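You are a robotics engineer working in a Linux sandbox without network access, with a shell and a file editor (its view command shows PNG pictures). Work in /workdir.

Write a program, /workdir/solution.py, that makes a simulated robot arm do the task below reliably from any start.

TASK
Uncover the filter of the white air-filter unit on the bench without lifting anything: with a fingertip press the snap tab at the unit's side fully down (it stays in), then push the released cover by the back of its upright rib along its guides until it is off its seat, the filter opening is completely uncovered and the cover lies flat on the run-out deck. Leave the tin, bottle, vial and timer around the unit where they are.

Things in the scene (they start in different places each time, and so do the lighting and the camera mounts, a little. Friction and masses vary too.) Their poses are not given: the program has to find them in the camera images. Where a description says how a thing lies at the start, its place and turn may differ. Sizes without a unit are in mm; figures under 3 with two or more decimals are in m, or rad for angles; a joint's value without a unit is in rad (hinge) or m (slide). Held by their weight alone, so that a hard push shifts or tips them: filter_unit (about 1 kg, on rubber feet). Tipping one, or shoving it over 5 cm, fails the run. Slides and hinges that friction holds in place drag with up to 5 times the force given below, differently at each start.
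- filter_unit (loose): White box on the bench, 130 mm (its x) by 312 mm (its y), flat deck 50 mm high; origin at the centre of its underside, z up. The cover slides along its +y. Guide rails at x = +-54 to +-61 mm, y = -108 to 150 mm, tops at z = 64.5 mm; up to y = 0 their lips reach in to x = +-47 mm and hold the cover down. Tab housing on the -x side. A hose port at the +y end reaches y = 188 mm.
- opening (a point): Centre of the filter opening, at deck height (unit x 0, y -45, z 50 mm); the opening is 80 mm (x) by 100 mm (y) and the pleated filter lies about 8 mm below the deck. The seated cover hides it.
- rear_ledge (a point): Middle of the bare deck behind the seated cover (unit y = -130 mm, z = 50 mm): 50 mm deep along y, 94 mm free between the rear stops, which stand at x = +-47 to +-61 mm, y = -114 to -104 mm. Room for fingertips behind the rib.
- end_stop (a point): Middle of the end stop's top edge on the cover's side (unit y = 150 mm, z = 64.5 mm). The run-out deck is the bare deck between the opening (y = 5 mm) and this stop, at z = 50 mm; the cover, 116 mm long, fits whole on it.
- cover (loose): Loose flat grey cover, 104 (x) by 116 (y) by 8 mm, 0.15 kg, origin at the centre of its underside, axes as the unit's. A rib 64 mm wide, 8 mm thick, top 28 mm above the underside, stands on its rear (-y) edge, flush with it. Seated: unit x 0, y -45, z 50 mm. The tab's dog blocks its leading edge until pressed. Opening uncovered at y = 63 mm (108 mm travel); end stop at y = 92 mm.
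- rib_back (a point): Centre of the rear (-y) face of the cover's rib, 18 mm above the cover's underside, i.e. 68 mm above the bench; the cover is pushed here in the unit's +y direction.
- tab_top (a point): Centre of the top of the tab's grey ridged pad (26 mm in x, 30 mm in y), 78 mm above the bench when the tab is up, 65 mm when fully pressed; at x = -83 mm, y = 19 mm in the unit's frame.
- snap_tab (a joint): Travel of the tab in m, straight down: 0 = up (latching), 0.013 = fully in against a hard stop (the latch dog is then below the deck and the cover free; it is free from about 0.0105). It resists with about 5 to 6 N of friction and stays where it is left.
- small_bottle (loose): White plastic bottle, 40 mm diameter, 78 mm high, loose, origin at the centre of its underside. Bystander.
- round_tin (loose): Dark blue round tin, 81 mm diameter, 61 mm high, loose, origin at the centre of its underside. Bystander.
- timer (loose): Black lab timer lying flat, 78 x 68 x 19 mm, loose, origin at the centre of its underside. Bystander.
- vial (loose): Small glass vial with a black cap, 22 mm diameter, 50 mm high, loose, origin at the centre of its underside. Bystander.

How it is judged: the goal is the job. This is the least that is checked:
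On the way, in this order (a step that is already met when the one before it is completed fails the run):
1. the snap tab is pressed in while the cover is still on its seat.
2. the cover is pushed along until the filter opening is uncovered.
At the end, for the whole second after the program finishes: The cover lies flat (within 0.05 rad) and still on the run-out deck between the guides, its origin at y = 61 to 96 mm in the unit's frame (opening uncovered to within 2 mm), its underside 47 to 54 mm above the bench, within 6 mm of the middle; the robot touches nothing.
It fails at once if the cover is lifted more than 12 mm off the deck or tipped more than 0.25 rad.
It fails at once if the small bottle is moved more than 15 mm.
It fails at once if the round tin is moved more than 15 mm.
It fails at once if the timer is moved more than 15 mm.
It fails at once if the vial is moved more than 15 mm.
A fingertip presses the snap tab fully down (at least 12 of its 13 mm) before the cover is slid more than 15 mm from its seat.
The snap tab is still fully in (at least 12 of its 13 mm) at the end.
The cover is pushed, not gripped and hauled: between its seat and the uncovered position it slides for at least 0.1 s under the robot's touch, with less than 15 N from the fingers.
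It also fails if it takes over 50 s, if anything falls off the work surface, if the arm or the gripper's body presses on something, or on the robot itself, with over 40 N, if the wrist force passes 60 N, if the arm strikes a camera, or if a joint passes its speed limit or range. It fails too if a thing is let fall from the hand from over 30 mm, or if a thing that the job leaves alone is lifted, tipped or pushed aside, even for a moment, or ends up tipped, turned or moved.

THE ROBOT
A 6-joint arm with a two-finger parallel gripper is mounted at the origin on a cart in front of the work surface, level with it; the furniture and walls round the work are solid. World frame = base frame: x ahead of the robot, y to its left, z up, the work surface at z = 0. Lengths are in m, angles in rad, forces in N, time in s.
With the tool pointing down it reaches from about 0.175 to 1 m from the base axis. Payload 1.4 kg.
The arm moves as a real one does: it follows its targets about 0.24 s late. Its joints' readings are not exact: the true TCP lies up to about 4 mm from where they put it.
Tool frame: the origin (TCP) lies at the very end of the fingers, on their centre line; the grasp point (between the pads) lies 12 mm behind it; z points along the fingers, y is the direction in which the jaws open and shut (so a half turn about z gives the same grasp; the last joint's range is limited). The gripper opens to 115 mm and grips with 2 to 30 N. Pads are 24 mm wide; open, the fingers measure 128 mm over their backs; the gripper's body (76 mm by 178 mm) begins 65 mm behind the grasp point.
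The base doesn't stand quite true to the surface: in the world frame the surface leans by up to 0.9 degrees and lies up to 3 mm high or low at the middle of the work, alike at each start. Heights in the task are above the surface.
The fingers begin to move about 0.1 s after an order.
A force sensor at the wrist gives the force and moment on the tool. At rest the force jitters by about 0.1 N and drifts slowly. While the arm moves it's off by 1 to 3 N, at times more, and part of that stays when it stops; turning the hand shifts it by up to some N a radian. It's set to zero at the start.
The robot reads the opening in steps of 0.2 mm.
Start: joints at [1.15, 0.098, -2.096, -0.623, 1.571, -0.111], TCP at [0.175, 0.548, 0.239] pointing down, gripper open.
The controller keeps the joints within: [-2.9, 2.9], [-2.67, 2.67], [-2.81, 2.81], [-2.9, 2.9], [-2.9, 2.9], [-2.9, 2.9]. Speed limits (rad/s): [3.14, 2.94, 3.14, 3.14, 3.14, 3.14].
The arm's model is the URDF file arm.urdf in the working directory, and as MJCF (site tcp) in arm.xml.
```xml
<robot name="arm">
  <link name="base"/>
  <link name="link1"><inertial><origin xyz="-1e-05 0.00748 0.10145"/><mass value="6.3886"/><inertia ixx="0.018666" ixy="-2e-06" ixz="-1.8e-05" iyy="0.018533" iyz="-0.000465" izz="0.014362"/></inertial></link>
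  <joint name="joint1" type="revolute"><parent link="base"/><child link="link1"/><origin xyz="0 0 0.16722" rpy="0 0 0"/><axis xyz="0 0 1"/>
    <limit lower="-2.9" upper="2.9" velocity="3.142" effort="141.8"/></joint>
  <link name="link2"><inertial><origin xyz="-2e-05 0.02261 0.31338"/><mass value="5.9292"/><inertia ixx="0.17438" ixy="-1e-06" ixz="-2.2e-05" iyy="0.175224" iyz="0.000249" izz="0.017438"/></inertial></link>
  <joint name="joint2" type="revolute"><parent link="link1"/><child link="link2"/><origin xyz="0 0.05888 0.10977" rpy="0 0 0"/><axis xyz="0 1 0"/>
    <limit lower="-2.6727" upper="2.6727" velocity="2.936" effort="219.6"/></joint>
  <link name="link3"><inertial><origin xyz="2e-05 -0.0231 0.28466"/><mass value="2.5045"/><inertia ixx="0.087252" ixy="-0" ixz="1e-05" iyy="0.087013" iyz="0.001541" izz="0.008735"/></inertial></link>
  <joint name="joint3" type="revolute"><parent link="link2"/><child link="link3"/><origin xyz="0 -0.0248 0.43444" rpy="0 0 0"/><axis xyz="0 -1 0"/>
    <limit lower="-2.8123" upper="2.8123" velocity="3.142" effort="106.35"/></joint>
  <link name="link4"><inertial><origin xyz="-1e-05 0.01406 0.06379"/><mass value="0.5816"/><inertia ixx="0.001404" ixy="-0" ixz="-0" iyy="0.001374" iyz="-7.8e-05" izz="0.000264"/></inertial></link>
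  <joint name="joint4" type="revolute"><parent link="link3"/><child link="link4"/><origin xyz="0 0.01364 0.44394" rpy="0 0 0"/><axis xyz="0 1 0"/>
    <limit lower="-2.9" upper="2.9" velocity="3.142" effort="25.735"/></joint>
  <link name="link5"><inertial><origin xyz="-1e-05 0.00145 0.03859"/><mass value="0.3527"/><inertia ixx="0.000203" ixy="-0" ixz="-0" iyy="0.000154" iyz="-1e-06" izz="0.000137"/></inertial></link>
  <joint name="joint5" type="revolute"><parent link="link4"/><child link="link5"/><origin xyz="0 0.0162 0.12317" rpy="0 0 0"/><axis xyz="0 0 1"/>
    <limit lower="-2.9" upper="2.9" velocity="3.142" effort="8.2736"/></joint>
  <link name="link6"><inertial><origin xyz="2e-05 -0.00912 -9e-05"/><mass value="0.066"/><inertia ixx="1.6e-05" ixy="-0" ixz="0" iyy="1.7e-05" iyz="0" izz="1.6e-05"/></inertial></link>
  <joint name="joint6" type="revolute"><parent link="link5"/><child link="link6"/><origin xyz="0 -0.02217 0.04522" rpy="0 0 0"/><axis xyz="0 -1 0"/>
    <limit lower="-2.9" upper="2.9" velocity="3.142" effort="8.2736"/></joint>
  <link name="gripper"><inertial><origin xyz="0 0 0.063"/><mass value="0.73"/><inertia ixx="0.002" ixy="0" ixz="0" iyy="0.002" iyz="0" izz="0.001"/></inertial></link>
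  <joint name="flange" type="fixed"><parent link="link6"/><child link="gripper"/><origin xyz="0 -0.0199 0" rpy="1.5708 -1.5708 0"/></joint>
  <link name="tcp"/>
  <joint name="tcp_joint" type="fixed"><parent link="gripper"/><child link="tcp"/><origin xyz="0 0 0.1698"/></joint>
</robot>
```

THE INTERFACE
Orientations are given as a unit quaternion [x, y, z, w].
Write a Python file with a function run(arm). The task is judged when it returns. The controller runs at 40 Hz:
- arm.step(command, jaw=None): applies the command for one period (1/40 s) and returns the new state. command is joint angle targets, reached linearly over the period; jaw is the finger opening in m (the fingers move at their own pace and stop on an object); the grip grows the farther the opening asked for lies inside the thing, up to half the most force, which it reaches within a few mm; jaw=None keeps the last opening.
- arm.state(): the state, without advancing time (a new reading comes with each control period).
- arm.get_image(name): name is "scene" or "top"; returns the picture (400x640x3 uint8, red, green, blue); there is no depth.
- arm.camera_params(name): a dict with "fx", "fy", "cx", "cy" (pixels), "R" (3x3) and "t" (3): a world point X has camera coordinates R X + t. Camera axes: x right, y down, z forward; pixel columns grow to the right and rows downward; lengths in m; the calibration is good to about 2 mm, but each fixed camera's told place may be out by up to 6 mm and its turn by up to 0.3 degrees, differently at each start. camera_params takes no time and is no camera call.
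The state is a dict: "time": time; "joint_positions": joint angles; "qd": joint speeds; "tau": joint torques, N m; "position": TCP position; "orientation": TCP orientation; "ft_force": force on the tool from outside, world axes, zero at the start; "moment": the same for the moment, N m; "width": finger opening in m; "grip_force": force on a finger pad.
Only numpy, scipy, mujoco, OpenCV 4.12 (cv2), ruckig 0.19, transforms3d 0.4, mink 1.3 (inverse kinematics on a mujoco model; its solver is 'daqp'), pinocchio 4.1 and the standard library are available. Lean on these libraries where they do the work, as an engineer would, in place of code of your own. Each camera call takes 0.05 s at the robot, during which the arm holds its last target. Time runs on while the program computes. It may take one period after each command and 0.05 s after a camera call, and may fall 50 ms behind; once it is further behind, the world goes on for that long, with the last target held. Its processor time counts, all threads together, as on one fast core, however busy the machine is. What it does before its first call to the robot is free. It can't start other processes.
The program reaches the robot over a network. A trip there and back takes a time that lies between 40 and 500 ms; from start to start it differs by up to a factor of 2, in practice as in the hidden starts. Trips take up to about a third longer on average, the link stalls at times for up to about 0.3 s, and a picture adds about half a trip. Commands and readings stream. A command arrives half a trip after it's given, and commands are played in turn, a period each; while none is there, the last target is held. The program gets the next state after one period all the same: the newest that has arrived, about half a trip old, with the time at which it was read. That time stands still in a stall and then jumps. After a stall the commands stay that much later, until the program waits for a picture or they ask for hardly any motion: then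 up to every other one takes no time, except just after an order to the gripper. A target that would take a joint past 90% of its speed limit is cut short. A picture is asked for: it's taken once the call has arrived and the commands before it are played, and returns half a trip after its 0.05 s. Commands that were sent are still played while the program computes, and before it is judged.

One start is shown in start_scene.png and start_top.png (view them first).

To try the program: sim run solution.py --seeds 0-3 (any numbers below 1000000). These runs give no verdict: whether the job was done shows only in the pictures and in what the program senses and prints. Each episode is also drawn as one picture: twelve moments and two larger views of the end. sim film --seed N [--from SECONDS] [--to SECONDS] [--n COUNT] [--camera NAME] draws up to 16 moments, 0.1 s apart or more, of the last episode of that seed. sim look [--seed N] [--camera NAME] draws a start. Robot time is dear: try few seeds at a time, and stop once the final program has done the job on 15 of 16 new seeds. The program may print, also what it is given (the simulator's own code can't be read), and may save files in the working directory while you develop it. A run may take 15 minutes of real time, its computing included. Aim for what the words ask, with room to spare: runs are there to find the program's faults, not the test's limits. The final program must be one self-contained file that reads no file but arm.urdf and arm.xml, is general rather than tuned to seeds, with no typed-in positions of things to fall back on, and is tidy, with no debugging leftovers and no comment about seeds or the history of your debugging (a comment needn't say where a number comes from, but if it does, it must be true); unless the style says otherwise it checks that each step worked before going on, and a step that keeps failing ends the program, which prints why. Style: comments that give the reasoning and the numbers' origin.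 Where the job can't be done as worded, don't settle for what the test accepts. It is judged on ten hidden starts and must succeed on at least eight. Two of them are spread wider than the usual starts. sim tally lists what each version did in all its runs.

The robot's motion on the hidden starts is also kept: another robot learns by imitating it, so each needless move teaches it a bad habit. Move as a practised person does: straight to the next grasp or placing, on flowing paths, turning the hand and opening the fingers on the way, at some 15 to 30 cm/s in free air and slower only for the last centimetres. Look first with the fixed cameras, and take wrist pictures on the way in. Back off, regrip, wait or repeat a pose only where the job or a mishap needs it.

View /workdir/start_scene.png

View /workdir/start_top.png

```bash
cd /workdir; ls -la; cat arm.xml; sim --help; nproc
```

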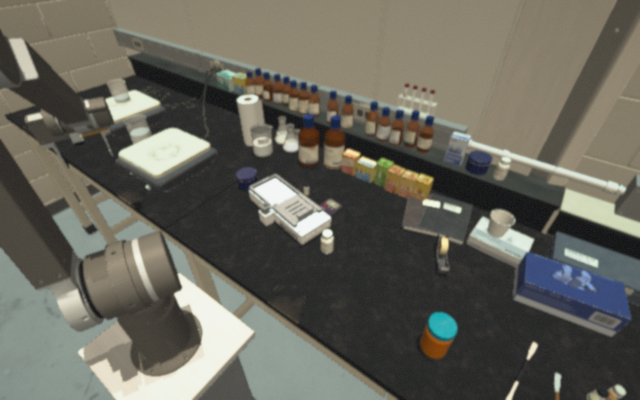

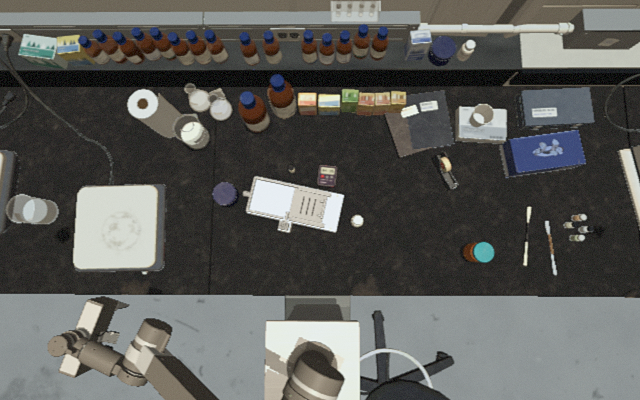

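```text
total 840
drwxr-xr-x  3 agent agent   4096 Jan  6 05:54 .
drwxr-xr-x 23 root  root    4096 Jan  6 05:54 ..
-rw-r--r--  1 agent agent   3050 Jan  1  1970 arm.urdf
-rw-r--r--  1 agent agent   2087 Jan  1  1970 arm.xml
drwxr-xr-x  2 agent agent   4096 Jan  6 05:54 pics
-rw-r--r--  1 agent agent 379997 Jan  1  1970 start_scene.png
-rw-r--r--  1 agent agent 454678 Jan  1  1970 start_top.png
<mujoco model="arm">
  <compiler angle="radian" eulerseq="XYZ"/>
  <worldbody>
    <body name="link1" pos="0 0 0.16722" euler="0 0 0">
      <joint name="joint1" axis="0 0 1" range="-2.9 2.9" armature="4.1"/>
      <inertial pos="-1e-05 0.00748 0.10145" mass="6.3886" fullinertia="0.018666 0.018533 0.014362 -2e-06 -1.8e-05 -0.000465"/>
      <body name="link2" pos="0 0.05888 0.10977" euler="0 0 0">
        <joint name="joint2" axis="0 1 0" range="-2.6727 2.6727" armature="10.9"/>
        <inertial pos="-2e-05 0.02261 0.31338" mass="5.9292" fullinertia="0.17438 0.175224 0.017438 -1e-06 -2.2e-05 0.000249"/>
        <body name="link3" pos="0 -0.0248 0.43444" euler="0 0 0">
          <joint name="joint3" axis="0 -1 0" range="-2.8123 2.8123" armature="3.72"/>
          <inertial pos="2e-05 -0.0231 0.28466" mass="2.5045" fullinertia="0.087252 0.087013 0.008735 -0 1e-05 0.001541"/>
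          <body name="link4" pos="0 0.01364 0.44394" euler="0 0 0">
            <joint name="joint4" axis="0 1 0" range="-2.9 2.9" armature="0.237"/>
            <inertial pos="-1e-05 0.01406 0.06379" mass="0.5816" fullinertia="0.001404 0.001374 0.000264 -0 -0 -7.8e-05"/>
            <body name="link5" pos="0 0.0162 0.12317" euler="0 0 0">
              <joint name="joint5" axis="0 0 1" range="-2.9 2.9" armature="0.0234"/>
              <inertial pos="-1e-05 0.00145 0.03859" mass="0.3527" fullinertia="0.000203 0.000154 0.000137 -0 -0 -1e-06"/>
              <body name="link6" pos="0 -0.02217 0.04522" euler="0 0 0">
                <joint name="joint6" axis="0 -1 0" range="-2.9 2.9" armature="0.0195"/>
                <inertial pos="2e-05 -0.00912 -9e-05" mass="0.066" fullinertia="1.6e-05 1.7e-05 1.6e-05 -0 0 0"/>
                <body name="gripper" pos="0 -0.0199 0" euler="1.5708 -1.5708 0">
                  <inertial pos="0 0 0.063" mass="0.73" diaginertia="0.002 0.002 0.001"/>
                  <site name="tcp" pos="0 0 0.1698"/>
                </body>
              </body>
            </body>
          </body>
        </body>
      </body>
    </body>
  </worldbody>
</mujoco>usage: sim [-h] {run,look,film,tally} ...

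positional arguments:
  {run,look,film,tally}

options:
  -h, --help            show this help message and exit
4
```

```bash
cd /workdir; for c in run look film tally; do sim $c --help; done; ls pics; sim look --seed 1; ls pics; python -c "
import cv2
a=cv2.imread('start_top.png')[150:260,200:380];b=cv2.imread('start_scene.png')[155:265,200:380]
import numpy as np
cv2.imwrite('z.png',np.vstack([cv2.resize(x,None,fx=6,fy=6,interpolation=cv2.INTER_CUBIC) for x in (a,b)]))"
```

View /workdir/z.png

```text
usage: sim run [-h] [--seeds SEEDS] [--film] program

positional arguments:
  program

options:
  -h, --help     show this help message and exit
  --seeds SEEDS
  --film
usage: sim look [-h] [--seed SEED] [--camera CAMERA]

options:
  -h, --help       show this help message and exit
  --seed SEED
  --camera CAMERA
usage: sim film [-h] [--seed SEED] [--from START] [--to STOP] [--n N]
                [--camera CAMERA]

options:
  -h, --help       show this help message and exit
  --seed SEED
  --from START
  --to STOP
  --n N
  --camera CAMERA
usage: sim tally [-h] [program]

positional arguments:
  program

options:
  -h, --help  show this help message and exit
picture: /workdir/pics/look_1.png
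look_1.png
```

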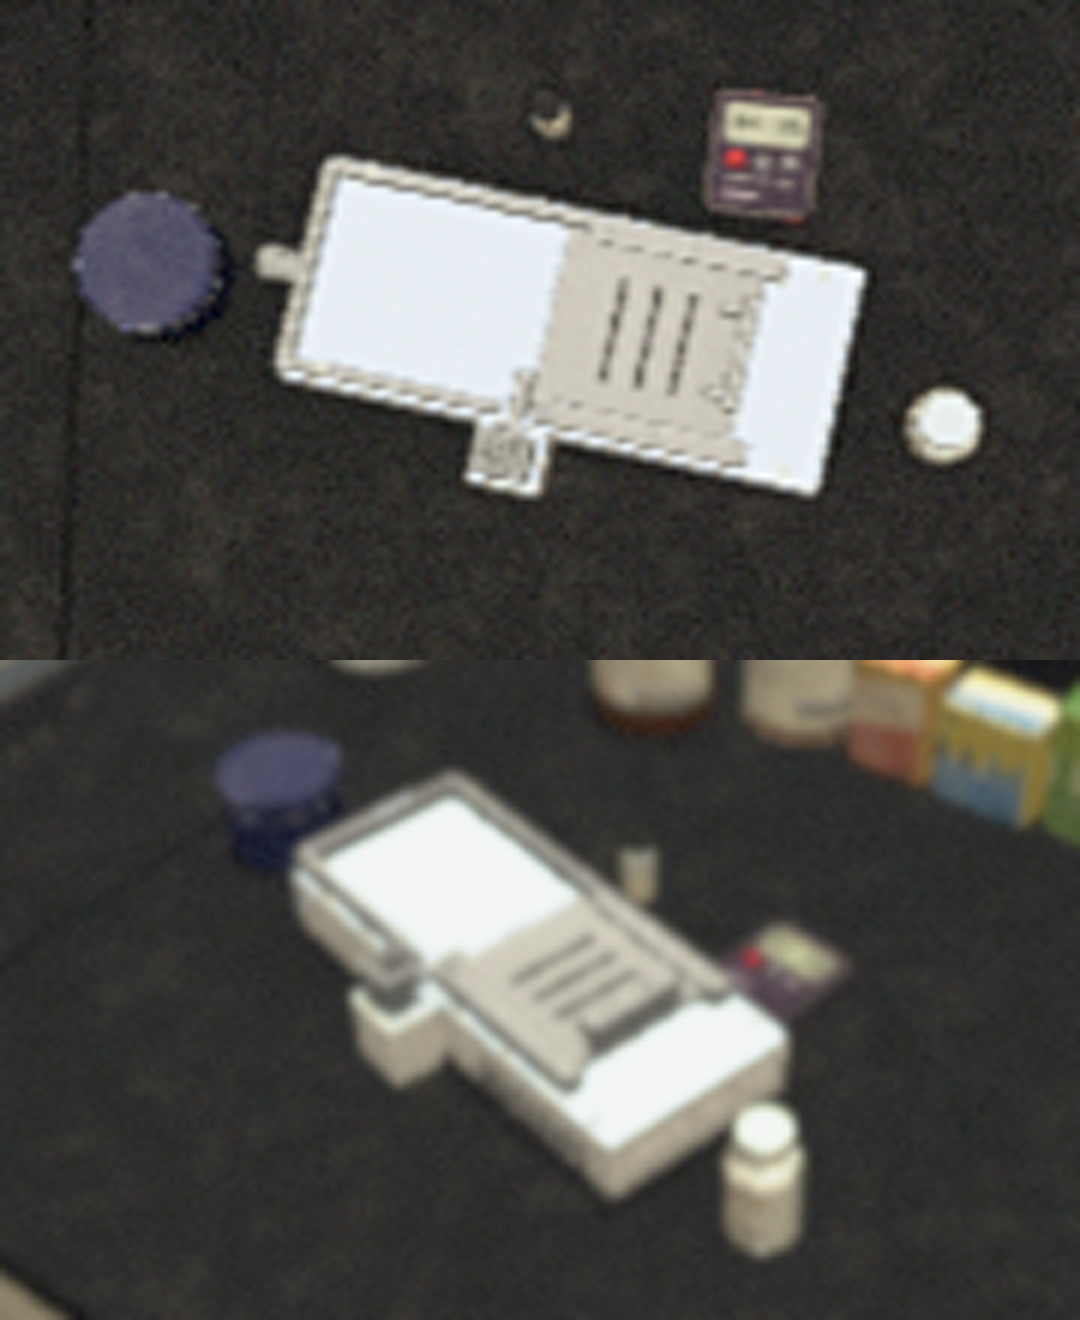

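```bash
cd /workdir; mkdir -p data; cat > grab.py <<'E'
import numpy as np, pickle, os, time
def run(arm):
    s=arm.state(); d={'s':s}
    for n in ('top','scene'):
        d[n]=arm.get_image(n); d[n+'_p']=arm.camera_params(n); print(n,arm.state()['time'])
    k=len(os.listdir('data'))
    pickle.dump(d,open('data/g_%d.pkl'%int(d['top'].astype(np.int64).sum()),'wb'))
    print(int(d['top'].astype(np.int64).sum()),s,d['top_p'],d['scene_p'])
E
time sim run grab.py --seeds 0-11; ls data pics
```

View /workdir/pics/look_1.png

```text
seed 0: ran (1.71 s)
  peaks (forces smoothed over 0.04 s; joint_speed as a share of its limit): {'wrist_N': 0.03, 'joint_speed': 0.0}
  printed:
    top 0.1333
    scene 0.3583
    70915620 {'time': 0.0, 'joint_positions': array([ 1.14959302,  0.09791633, -2.09715244, -0.62241842,  1.57079782,
           -0.11140297]), 'qd': array([ 0.00066816, -0.00020359, -0.00081179, -0.00073011, -0.00118379,
           -0.00014487]), 'tau': array([ 1.84134167e-01, -2.10688839e+01,  1.40849298e+01, -2.27981191e+00,
            2.95682468e-03,  2.65151149e-03]), 'position': array([0.17499225, 0.54693157, 0.23768113]), 'orientation': array([ 8.07733671e-01,  5.89546823e-01, -8.05262519e-04,  4.59235084e-04]), 'ft_force': array([0., 0., 0.]), 'moment': array([-4.88220522e-05, -6.86941872e-04,  4.15538282e-04]), 'grip_force': 0.0, 'width': 0.115107} {'fx': 392.4729364413955, 'fy': 392.4729364413955, 'cx': 322.04857796325524, 'cy': 198.6129617201296, 'R': array([[ 0.00257718, -0.99997863,  0.00600849],
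           [-0.9857079 , -0.00355241, -0.16842598],
           [ 0.16844373, -0.00548855, -0.98569599]]), 't': array([-0.03170492,  0.59254161,  1.3050152 ])} {'fx': 329.47562993433615, 'fy': 329.47562993433615, 'cx': 320.4909199503087, 'cy': 197.23340807484016, 'R': array([[ 0.60697155, -0.79454493, -0.01684897],
           [-0.53754652, -0.39484443, -0.74507827],
           [ 0.58534543,  0.46129842, -0.66676419]]), 't': array([-0.3867336 ,  0.33402625,  0.86169   ])}
seed 1: ran (1.57 s)
  peaks (forces smoothed over 0.04 s; joint_speed as a share of its limit): {'wrist_N': 0.03, 'joint_speed': 0.0}
  printed:
    top 0.1083
    scene 0.2333
    70462177 {'time': 0.0, 'joint_positions': array([ 1.14959452,  0.09791771, -2.09715454, -0.62241992,  1.57079825,
           -0.11139898]), 'qd': array([-5.72207627e-05,  3.07753427e-04, -6.57080949e-04, -3.37199340e-04,
            8.34710850e-04,  7.70395744e-04]), 'tau': array([ 1.85541353e-01, -2.10773932e+01,  1.40881415e+01, -2.27884823e+00,
            1.01275314e-02,  6.09873237e-03]), 'position': array([0.17499105, 0.5469312 , 0.23767948]), 'orientation': array([ 8.07734402e-01,  5.89545820e-01, -8.06228442e-04,  4.59544551e-04]), 'ft_force': array([0., 0., 0.]), 'moment': array([0.00796205, 0.00530773, 0.00300019]), 'grip_force': 0.0, 'width': 0.115107} {'fx': 392.4729364413955, 'fy': 392.4729364413955, 'cx': 322.04857796325524, 'cy': 198.6129617201296, 'R': array([[-0.01920074, -0.99978673,  0.00760465],
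           [-0.98933234,  0.01790031, -0.14457215],
           [ 0.1444052 , -0.01029942, -0.98946504]]), 't': array([-0.0366541 ,  0.56064273,  1.31440861])} {'fx': 329.47562993433615, 'fy': 329.47562993433615, 'cx': 320.4909199503087, 'cy': 197.23340807484016, 'R': array([[ 0.61657823, -0.78727579,  0.00530331],
           [-0.51715024, -0.41008213, -0.75125779],
           [ 0.59362186,  0.46046659, -0.65998758]]), 't': array([-0.39528768,  0.35014111,  0.84018265])}
seed 2: ran (1.73 s)
  peaks (forces smoothed over 0.04 s; joint_speed as a share of its limit): {'wrist_N': 0.03, 'joint_speed': 0.0}
  printed:
    top 0.2333
    scene 0.3833
    66978680 {'time': 0.0, 'joint_positions': array([ 1.14959655,  0.09791776, -2.09715357, -0.62241856,  1.57079661,
           -0.11139777]), 'qd': array([-1.88029389e-04, -3.47162426e-04,  9.05708992e-04,  8.49233637e-05,
            3.26443036e-04, -9.16168667e-04]), 'tau': array([ 1.84157478e-01, -2.10831132e+01,  1.40846762e+01, -2.27994128e+00,
            3.54563590e-03, -4.61845811e-03]), 'position': array([0.17499032, 0.54693157, 0.23767974]), 'orientation': array([ 8.07734160e-01,  5.89546152e-01, -8.06012642e-04,  4.60367970e-04]), 'ft_force': array([0., 0., 0.]), 'moment': array([-0.00012223,  0.00115671,  0.00087227]), 'grip_force': 0.0, 'width': 0.115107} {'fx': 392.4729364413955, 'fy': 392.4729364413955, 'cx': 322.04857796325524, 'cy': 198.6129617201296, 'R': array([[-0.02907409, -0.99956999, -0.00381242],
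           [-0.98597755,  0.02930533, -0.16428475],
           [ 0.16432583, -0.00101747, -0.98640559]]), 't': array([-0.02498274,  0.57818361,  1.33390425])} {'fx': 329.47562993433615, 'fy': 329.47562993433615, 'cx': 320.4909199503087, 'cy': 197.23340807484016, 'R': array([[ 0.61979523, -0.78469387,  0.0104596 ],
           [-0.51922259, -0.42003228, -0.74429885],
           [ 0.58844012,  0.45588202, -0.66776479]]), 't': array([-0.39960158,  0.32439835,  0.86830603])}
seed 3: ran (1.64 s)
  peaks (forces smoothed over 0.04 s; joint_speed as a share of its limit): {'wrist_N': 0.03, 'joint_speed': 0.0}
  printed:
    top 0.125
    scene 0.2917
    71917517 {'time': 0.0, 'joint_positions': array([ 1.14959509,  0.09791749, -2.09715508, -0.62241873,  1.57080028,
           -0.11139977]), 'qd': array([-0.00036078,  0.00064694,  0.00035346,  0.00029373, -0.00051637,
           -0.00066984]), 'tau': array([ 1.78726313e-01, -2.10927234e+01,  1.40832143e+01, -2.27266114e+00,
            6.60777528e-03, -8.74710344e-04]), 'position': array([0.17499014, 0.54693102, 0.23767913]), 'orientation': array([ 8.07734001e-01,  5.89546369e-01, -8.07385815e-04,  4.59036703e-04]), 'ft_force': array([0., 0., 0.]), 'moment': array([-0.00626808,  0.00098175,  0.00477831]), 'grip_force': 0.0, 'width': 0.115107} {'fx': 392.4729364413955, 'fy': 392.4729364413955, 'cx': 322.04857796325524, 'cy': 198.6129617201296, 'R': array([[-1.23669096e-02, -9.99923266e-01, -7.21647164e-04],
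           [-9.88373512e-01,  1.23334338e-02, -1.51544337e-01],
           [ 1.51541609e-01, -1.16087818e-03, -9.88450198e-01]]), 't': array([-0.03546685,  0.57473779,  1.33405811])} {'fx': 329.47562993433615, 'fy': 329.47562993433615, 'cx': 320.4909199503087, 'cy': 197.23340807484016, 'R': array([[ 0.64756462, -0.76142461,  0.02987693],
           [-0.49052016, -0.44653312, -0.74833024],
           [ 0.5831381 ,  0.46993695, -0.66265317]]), 't': array([-0.3970453 ,  0.32837043,  0.86345184])}
seed 4: ran (1.57 s)
  peaks (forces smoothed over 0.04 s; joint_speed as a share of its limit): {'wrist_N': 0.03, 'joint_speed': 0.0}
  printed:
    top 0.1167
    scene 0.25
    71878592 {'time': 0.0, 'joint_positions': array([ 1.14959488,  0.09791777, -2.097154  , -0.62241752,  1.57079856,
           -0.11139988]), 'qd': array([ 2.89744934e-05,  3.71235577e-04, -5.97004906e-05, -7.61763779e-04,
           -7.93297449e-04,  1.04652756e-04]), 'tau': array([ 1.83025802e-01, -2.10881480e+01,  1.40831852e+01, -2.27736794e+00,
           -2.25765268e-03, -3.49511984e-03]), 'position': array([0.17499069, 0.54693106, 0.23767933]), 'orientation': array([ 8.07734032e-01,  5.89546326e-01, -8.07139301e-04,  4.59883510e-04]), 'ft_force': array([0., 0., 0.]), 'moment': array([ 0.00111191, -0.00207964,  0.00973169]), 'grip_force': 0.0, 'width': 0.115107} {'fx': 392.4729364413955, 'fy': 392.4729364413955, 'cx': 322.04857796325524, 'cy': 198.6129617201296, 'R': array([[-0.03267333, -0.99943989,  0.00723599],
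           [-0.98486906,  0.03096247, -0.17051174],
           [ 0.17019219, -0.01269768, -0.98532908]]), 't': array([-0.03293531,  0.59696452,  1.29549692])} {'fx': 329.47562993433615, 'fy': 329.47562993433615, 'cx': 320.4909199503087, 'cy': 197.23340807484016, 'R': array([[ 0.61309808, -0.78991656,  0.01194044],
           [-0.53346197, -0.42510286, -0.73123586],
           [ 0.58269123,  0.44194953, -0.68202019]]), 't': array([-0.39657653,  0.33897166,  0.86308865])}
seed 5: ran (1.8 s)
  peaks (forces smoothed over 0.04 s; joint_speed as a share of its limit): {'wrist_N': 0.03, 'joint_speed': 0.0}
  printed:
    top 0.1167
    scene 0.4667
    71299721 {'time': 0.0, 'joint_positions': array([ 1.14959521,  0.09791617, -2.09715439, -0.62242103,  1.57079885,
           -0.11140177]), 'qd': array([ 4.28650440e-04,  1.22988878e-03, -2.72733848e-04, -1.22977297e-03,
            1.41369862e-05, -1.61358009e-04]), 'tau': array([ 1.83667668e-01, -2.11000412e+01,  1.40766856e+01, -2.27437706e+00,
           -3.99929532e-03,  3.07694785e-03]), 'position': array([0.17499071, 0.54693171, 0.23768063]), 'orientation': array([ 8.07733379e-01,  5.89547224e-01, -8.05163058e-04,  4.58588519e-04]), 'ft_force': array([0., 0., 0.]), 'moment': array([-0.00936569, -0.00329402, -0.00079902]), 'grip_force': 0.0, 'width': 0.115107} {'fx': 392.4729364413955, 'fy': 392.4729364413955, 'cx': 322.04857796325524, 'cy': 198.6129617201296, 'R': array([[-0.01970845, -0.99979551,  0.00452976],
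           [-0.98424794,  0.01860542, -0.17581192],
           [ 0.17569169, -0.00792339, -0.98441335]]), 't': array([-0.03431282,  0.58338813,  1.32623631])} {'fx': 329.47562993433615, 'fy': 329.47562993433615, 'cx': 320.4909199503087, 'cy': 197.23340807484016, 'R': array([[ 0.60067779, -0.79948985, -0.00147682],
           [-0.51831286, -0.38801435, -0.76210016],
           [ 0.60871831,  0.45854209, -0.64745747]]), 't': array([-0.38471111,  0.36881702,  0.83035817])}
seed 6: ran (1.59 s)
  peaks (forces smoothed over 0.04 s; joint_speed as a share of its limit): {'wrist_N': 0.03, 'joint_speed': 0.0}
  printed:
    top 0.1167
    scene 0.2583
    76068673 {'time': 0.0, 'joint_positions': array([ 1.14959288,  0.09791593, -2.09715445, -0.62241938,  1.5707961 ,
           -0.11139803]), 'qd': array([-0.00042344,  0.00102722,  0.00031594, -0.00084459, -0.0006452 ,
            0.00018291]), 'tau': array([ 1.81007972e-01, -2.10888329e+01,  1.40842468e+01, -2.27128683e+00,
            9.75594931e-03,  2.95753327e-03]), 'position': array([0.17499236, 0.54693073, 0.23768046]), 'orientation': array([ 8.07735167e-01,  5.89544774e-01, -8.05115984e-04,  4.60142203e-04]), 'ft_force': array([0., 0., 0.]), 'moment': array([ 0.00115841, -0.00626767,  0.00432179]), 'grip_force': 0.0, 'width': 0.115107} {'fx': 392.4729364413955, 'fy': 392.4729364413955, 'cx': 322.04857796325524, 'cy': 198.6129617201296, 'R': array([[ 2.36697478e-02, -9.99715776e-01,  2.84778740e-03],
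           [-9.86691554e-01, -2.38195741e-02, -1.60849012e-01],
           [ 1.60871128e-01,  9.97367764e-04, -9.86974916e-01]]), 't': array([-0.06561376,  0.56906738,  1.33499644])} {'fx': 329.47562993433615, 'fy': 329.47562993433615, 'cx': 320.4909199503087, 'cy': 197.23340807484016, 'R': array([[ 0.6054111 , -0.79588961, -0.006093  ],
           [-0.53519014, -0.40141415, -0.74326186],
           [ 0.58910858,  0.45323989, -0.66897285]]), 't': array([-0.38460437,  0.36846257,  0.853232  ])}
seed 7: ran (1.56 s)
  peaks (forces smoothed over 0.04 s; joint_speed as a share of its limit): {'wrist_N': 0.03, 'joint_speed': 0.0}
  printed:
    top 0.1
    scene 0.2333
    69763330 {'time': 0.0, 'joint_positions': array([ 1.14959343,  0.09791782, -2.09715477, -0.62242161,  1.57079857,
           -0.11140128]), 'qd': array([-0.00027467,  0.00016247,  0.00029408, -0.00019908,  0.00056063,
           -0.0007512 ]), 'tau': array([ 1.82857305e-01, -2.10815167e+01,  1.40789872e+01, -2.26509833e+00,
           -1.42657538e-03, -8.96846120e-03]), 'position': array([0.17499169, 0.54693127, 0.23767958]), 'orientation': array([ 8.07734045e-01,  5.89546311e-01, -8.05723658e-04,  4.59066137e-04]), 'ft_force': array([0., 0., 0.]), 'moment': array([ 0.00738597, -0.00257444, -0.0068195 ]), 'grip_force': 0.0, 'width': 0.115107} {'fx': 392.4729364413955, 'fy': 392.4729364413955, 'cx': 322.04857796325524, 'cy': 198.6129617201296, 'R': array([[-0.01588393, -0.99946648,  0.02853864],
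           [-0.98828133,  0.0113597 , -0.15222014],
           [ 0.15181474, -0.03062206, -0.9879345 ]]), 't': array([-0.05775593,  0.57134299,  1.30572899])} {'fx': 329.47562993433615, 'fy': 329.47562993433615, 'cx': 320.4909199503087, 'cy': 197.23340807484016, 'R': array([[ 0.59002822, -0.80737457, -0.00360571],
           [-0.52076564, -0.37715446, -0.76587053],
           [ 0.61698448,  0.45376295, -0.64298471]]), 't': array([-0.3928636 ,  0.35547723,  0.84429621])}
seed 8: ran (1.57 s)
  peaks (forces smoothed over 0.04 s; joint_speed as a share of its limit): {'wrist_N': 0.03, 'joint_speed': 0.0}
  printed:
    top 0.1083
    scene 0.2417
    71831547 {'time': 0.0, 'joint_positions': array([ 1.14959462,  0.09791679, -2.09715713, -0.62241771,  1.57079961,
           -0.11139756]), 'qd': array([-0.00021894,  0.00046268,  0.00028844, -0.00027928, -0.00028807,
            0.00011104]), 'tau': array([ 1.81881966e-01, -2.10940514e+01,  1.40735868e+01, -2.26529544e+00,
           -3.06135487e-03, -2.22499601e-03]), 'position': array([0.17499006, 0.54692983, 0.23767827]), 'orientation': array([ 8.07734792e-01,  5.89545283e-01, -8.08249296e-04,  4.59916629e-04]), 'ft_force': array([0., 0., 0.]), 'moment': array([-0.00702127,  0.002459  ,  0.00149101]), 'grip_force': 0.0, 'width': 0.115107} {'fx': 392.4729364413955, 'fy': 392.4729364413955, 'cx': 322.04857796325524, 'cy': 198.6129617201296, 'R': array([[-0.02876841, -0.99949808,  0.01326543],
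           [-0.98336139,  0.0259176 , -0.17980171],
           [ 0.17936765, -0.01821732, -0.98361343]]), 't': array([-0.03702272,  0.58628646,  1.31576255])} {'fx': 329.47562993433615, 'fy': 329.47562993433615, 'cx': 320.4909199503087, 'cy': 197.23340807484016, 'R': array([[ 0.60083615, -0.79896107,  0.02563459],
           [-0.50999687, -0.40782828, -0.75735017],
           [ 0.61554781,  0.4419698 , -0.65250562]]), 't': array([-0.4003747 ,  0.35448586,  0.85533534])}
seed 9: ran (1.64 s)
  peaks (forces smoothed over 0.04 s; joint_speed as a share of its limit): {'wrist_N': 0.03, 'joint_speed': 0.0}
  printed:
    top 0.125
    scene 0.3083
    70584586 {'time': 0.0, 'joint_positions': array([ 1.14959644,  0.09791558, -2.09715204, -0.62241587,  1.57079618,
           -0.11139877]), 'qd': array([-6.05657426e-04, -2.09125061e-04, -7.03060270e-05, -3.59466438e-04,
           -1.29830495e-04, -6.46312724e-04]), 'tau': array([ 1.78749630e-01, -2.10846037e+01,  1.40849178e+01, -2.28319431e+00,
           -2.83040567e-03,  8.56380645e-03]), 'position': array([0.17499057, 0.54693172, 0.23768134]), 'orientation': array([ 8.07733899e-01,  5.89546510e-01, -8.05466790e-04,  4.60300780e-04]), 'ft_force': array([0., 0., 0.]), 'moment': array([ 0.00151844, -0.00376275, -0.00356034]), 'grip_force': 0.0, 'width': 0.115107} {'fx': 392.4729364413955, 'fy': 392.4729364413955, 'cx': 322.04857796325524, 'cy': 198.6129617201296, 'R': array([[ 0.01021179, -0.99991784, -0.00774803],
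           [-0.98380107, -0.00865977, -0.17905435],
           [ 0.17897255,  0.00945098, -0.98380867]]), 't': array([-0.03201191,  0.58398754,  1.32262663])} {'fx': 329.47562993433615, 'fy': 329.47562993433615, 'cx': 320.4909199503087, 'cy': 197.23340807484016, 'R': array([[ 0.59430111, -0.80423313,  0.00390634],
           [-0.53210275, -0.39683878, -0.74792088],
           [ 0.60305294,  0.44241164, -0.66377639]]), 't': array([-0.38244291,  0.34693354,  0.8381572 ])}
seed 10: ran (1.59 s)
  peaks (forces smoothed over 0.04 s; joint_speed as a share of its limit): {'wrist_N': 0.03, 'joint_speed': 0.0}
  printed:
    top 0.1167
    scene 0.2583
    74834469 {'time': 0.0, 'joint_positions': array([ 1.14959451,  0.09791928, -2.09715441, -0.62241764,  1.57079899,
           -0.11140102]), 'qd': array([ 4.83959381e-04,  4.33395861e-04,  8.89706093e-04, -6.47015183e-04,
           -4.71632181e-05, -9.44039451e-05]), 'tau': array([ 1.78940753e-01, -2.10908168e+01,  1.40783485e+01, -2.27155510e+00,
            1.18851905e-02,  3.17759698e-04]), 'position': array([0.17499072, 0.54693082, 0.23767827]), 'orientation': array([ 8.07733804e-01,  5.89546637e-01, -8.08028355e-04,  4.60141960e-04]), 'ft_force': array([0., 0., 0.]), 'moment': array([-0.00659337,  0.00424512,  0.00362194]), 'grip_force': 0.0, 'width': 0.115107} {'fx': 392.4729364413955, 'fy': 392.4729364413955, 'cx': 322.04857796325524, 'cy': 198.6129617201296, 'R': array([[-0.0292728 , -0.99948396,  0.01322567],
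           [-0.98642601,  0.02674652, -0.16201341],
           [ 0.16157606, -0.01778873, -0.98669992]]), 't': array([-0.04668151,  0.5781147 ,  1.33566207])} {'fx': 329.47562993433615, 'fy': 329.47562993433615, 'cx': 320.4909199503087, 'cy': 197.23340807484016, 'R': array([[ 0.6105262 , -0.79142954,  0.02995078],
           [-0.5043183 , -0.41764474, -0.75580151],
           [ 0.61067242,  0.44633189, -0.65411546]]), 't': array([-0.39805054,  0.33391689,  0.84279077])}
seed 11: ran (1.6 s)
  peaks (forces smoothed over 0.04 s; joint_speed as a share of its limit): {'wrist_N': 0.03, 'joint_speed': 0.0}
  printed:
    top 0.1167
    scene 0.2667
    68641868 {'time': 0.0, 'joint_positions': array([ 1.14959635,  0.0979172 , -2.09715653, -0.62242255,  1.57079903,
           -0.11139772]), 'qd': array([ 0.00057624, -0.00015556, -0.00069789, -0.0011788 , -0.00046499,
           -0.00038262]), 'tau': array([ 1.78325846e-01, -2.10911561e+01,  1.40744105e+01, -2.26596049e+00,
            6.13242568e-03, -1.36644435e-02]), 'position': array([0.17498975, 0.54693126, 0.23767916]), 'orientation': array([ 8.07734238e-01,  5.89546046e-01, -8.05924939e-04,  4.58921396e-04]), 'ft_force': array([0., 0., 0.]), 'moment': array([ 0.0043144 , -0.00797403, -0.00712155]), 'grip_force': 0.0, 'width': 0.115107} {'fx': 392.4729364413955, 'fy': 392.4729364413955, 'cx': 322.04857796325524, 'cy': 198.6129617201296, 'R': array([[ 0.00990925, -0.99993977,  0.00471855],
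           [-0.98262634, -0.01061203, -0.1852913 ],
           [ 0.18533021, -0.00280047, -0.98267231]]), 't': array([-0.04613284,  0.59100992,  1.29229311])} {'fx': 329.47562993433615, 'fy': 329.47562993433615, 'cx': 320.4909199503087, 'cy': 197.23340807484016, 'R': array([[ 0.63005888, -0.77617919,  0.02390969],
           [-0.50776535, -0.43508036, -0.74355862],
           [ 0.58753737,  0.4563452 , -0.66824314]]), 't': array([-0.38131449,  0.33163319,  0.87080067])}
12 run
data:
g_66978680.pkl
g_68641868.pkl
g_69763330.pkl
g_70462177.pkl
g_70584586.pkl
g_70915620.pkl
g_71299721.pkl
g_71831547.pkl
g_71878592.pkl
g_71917517.pkl
g_74834469.pkl
g_76068673.pkl

pics:
look_1.png

real	0m40.434s
user	0m0.062s
sys	0m0.016s
```

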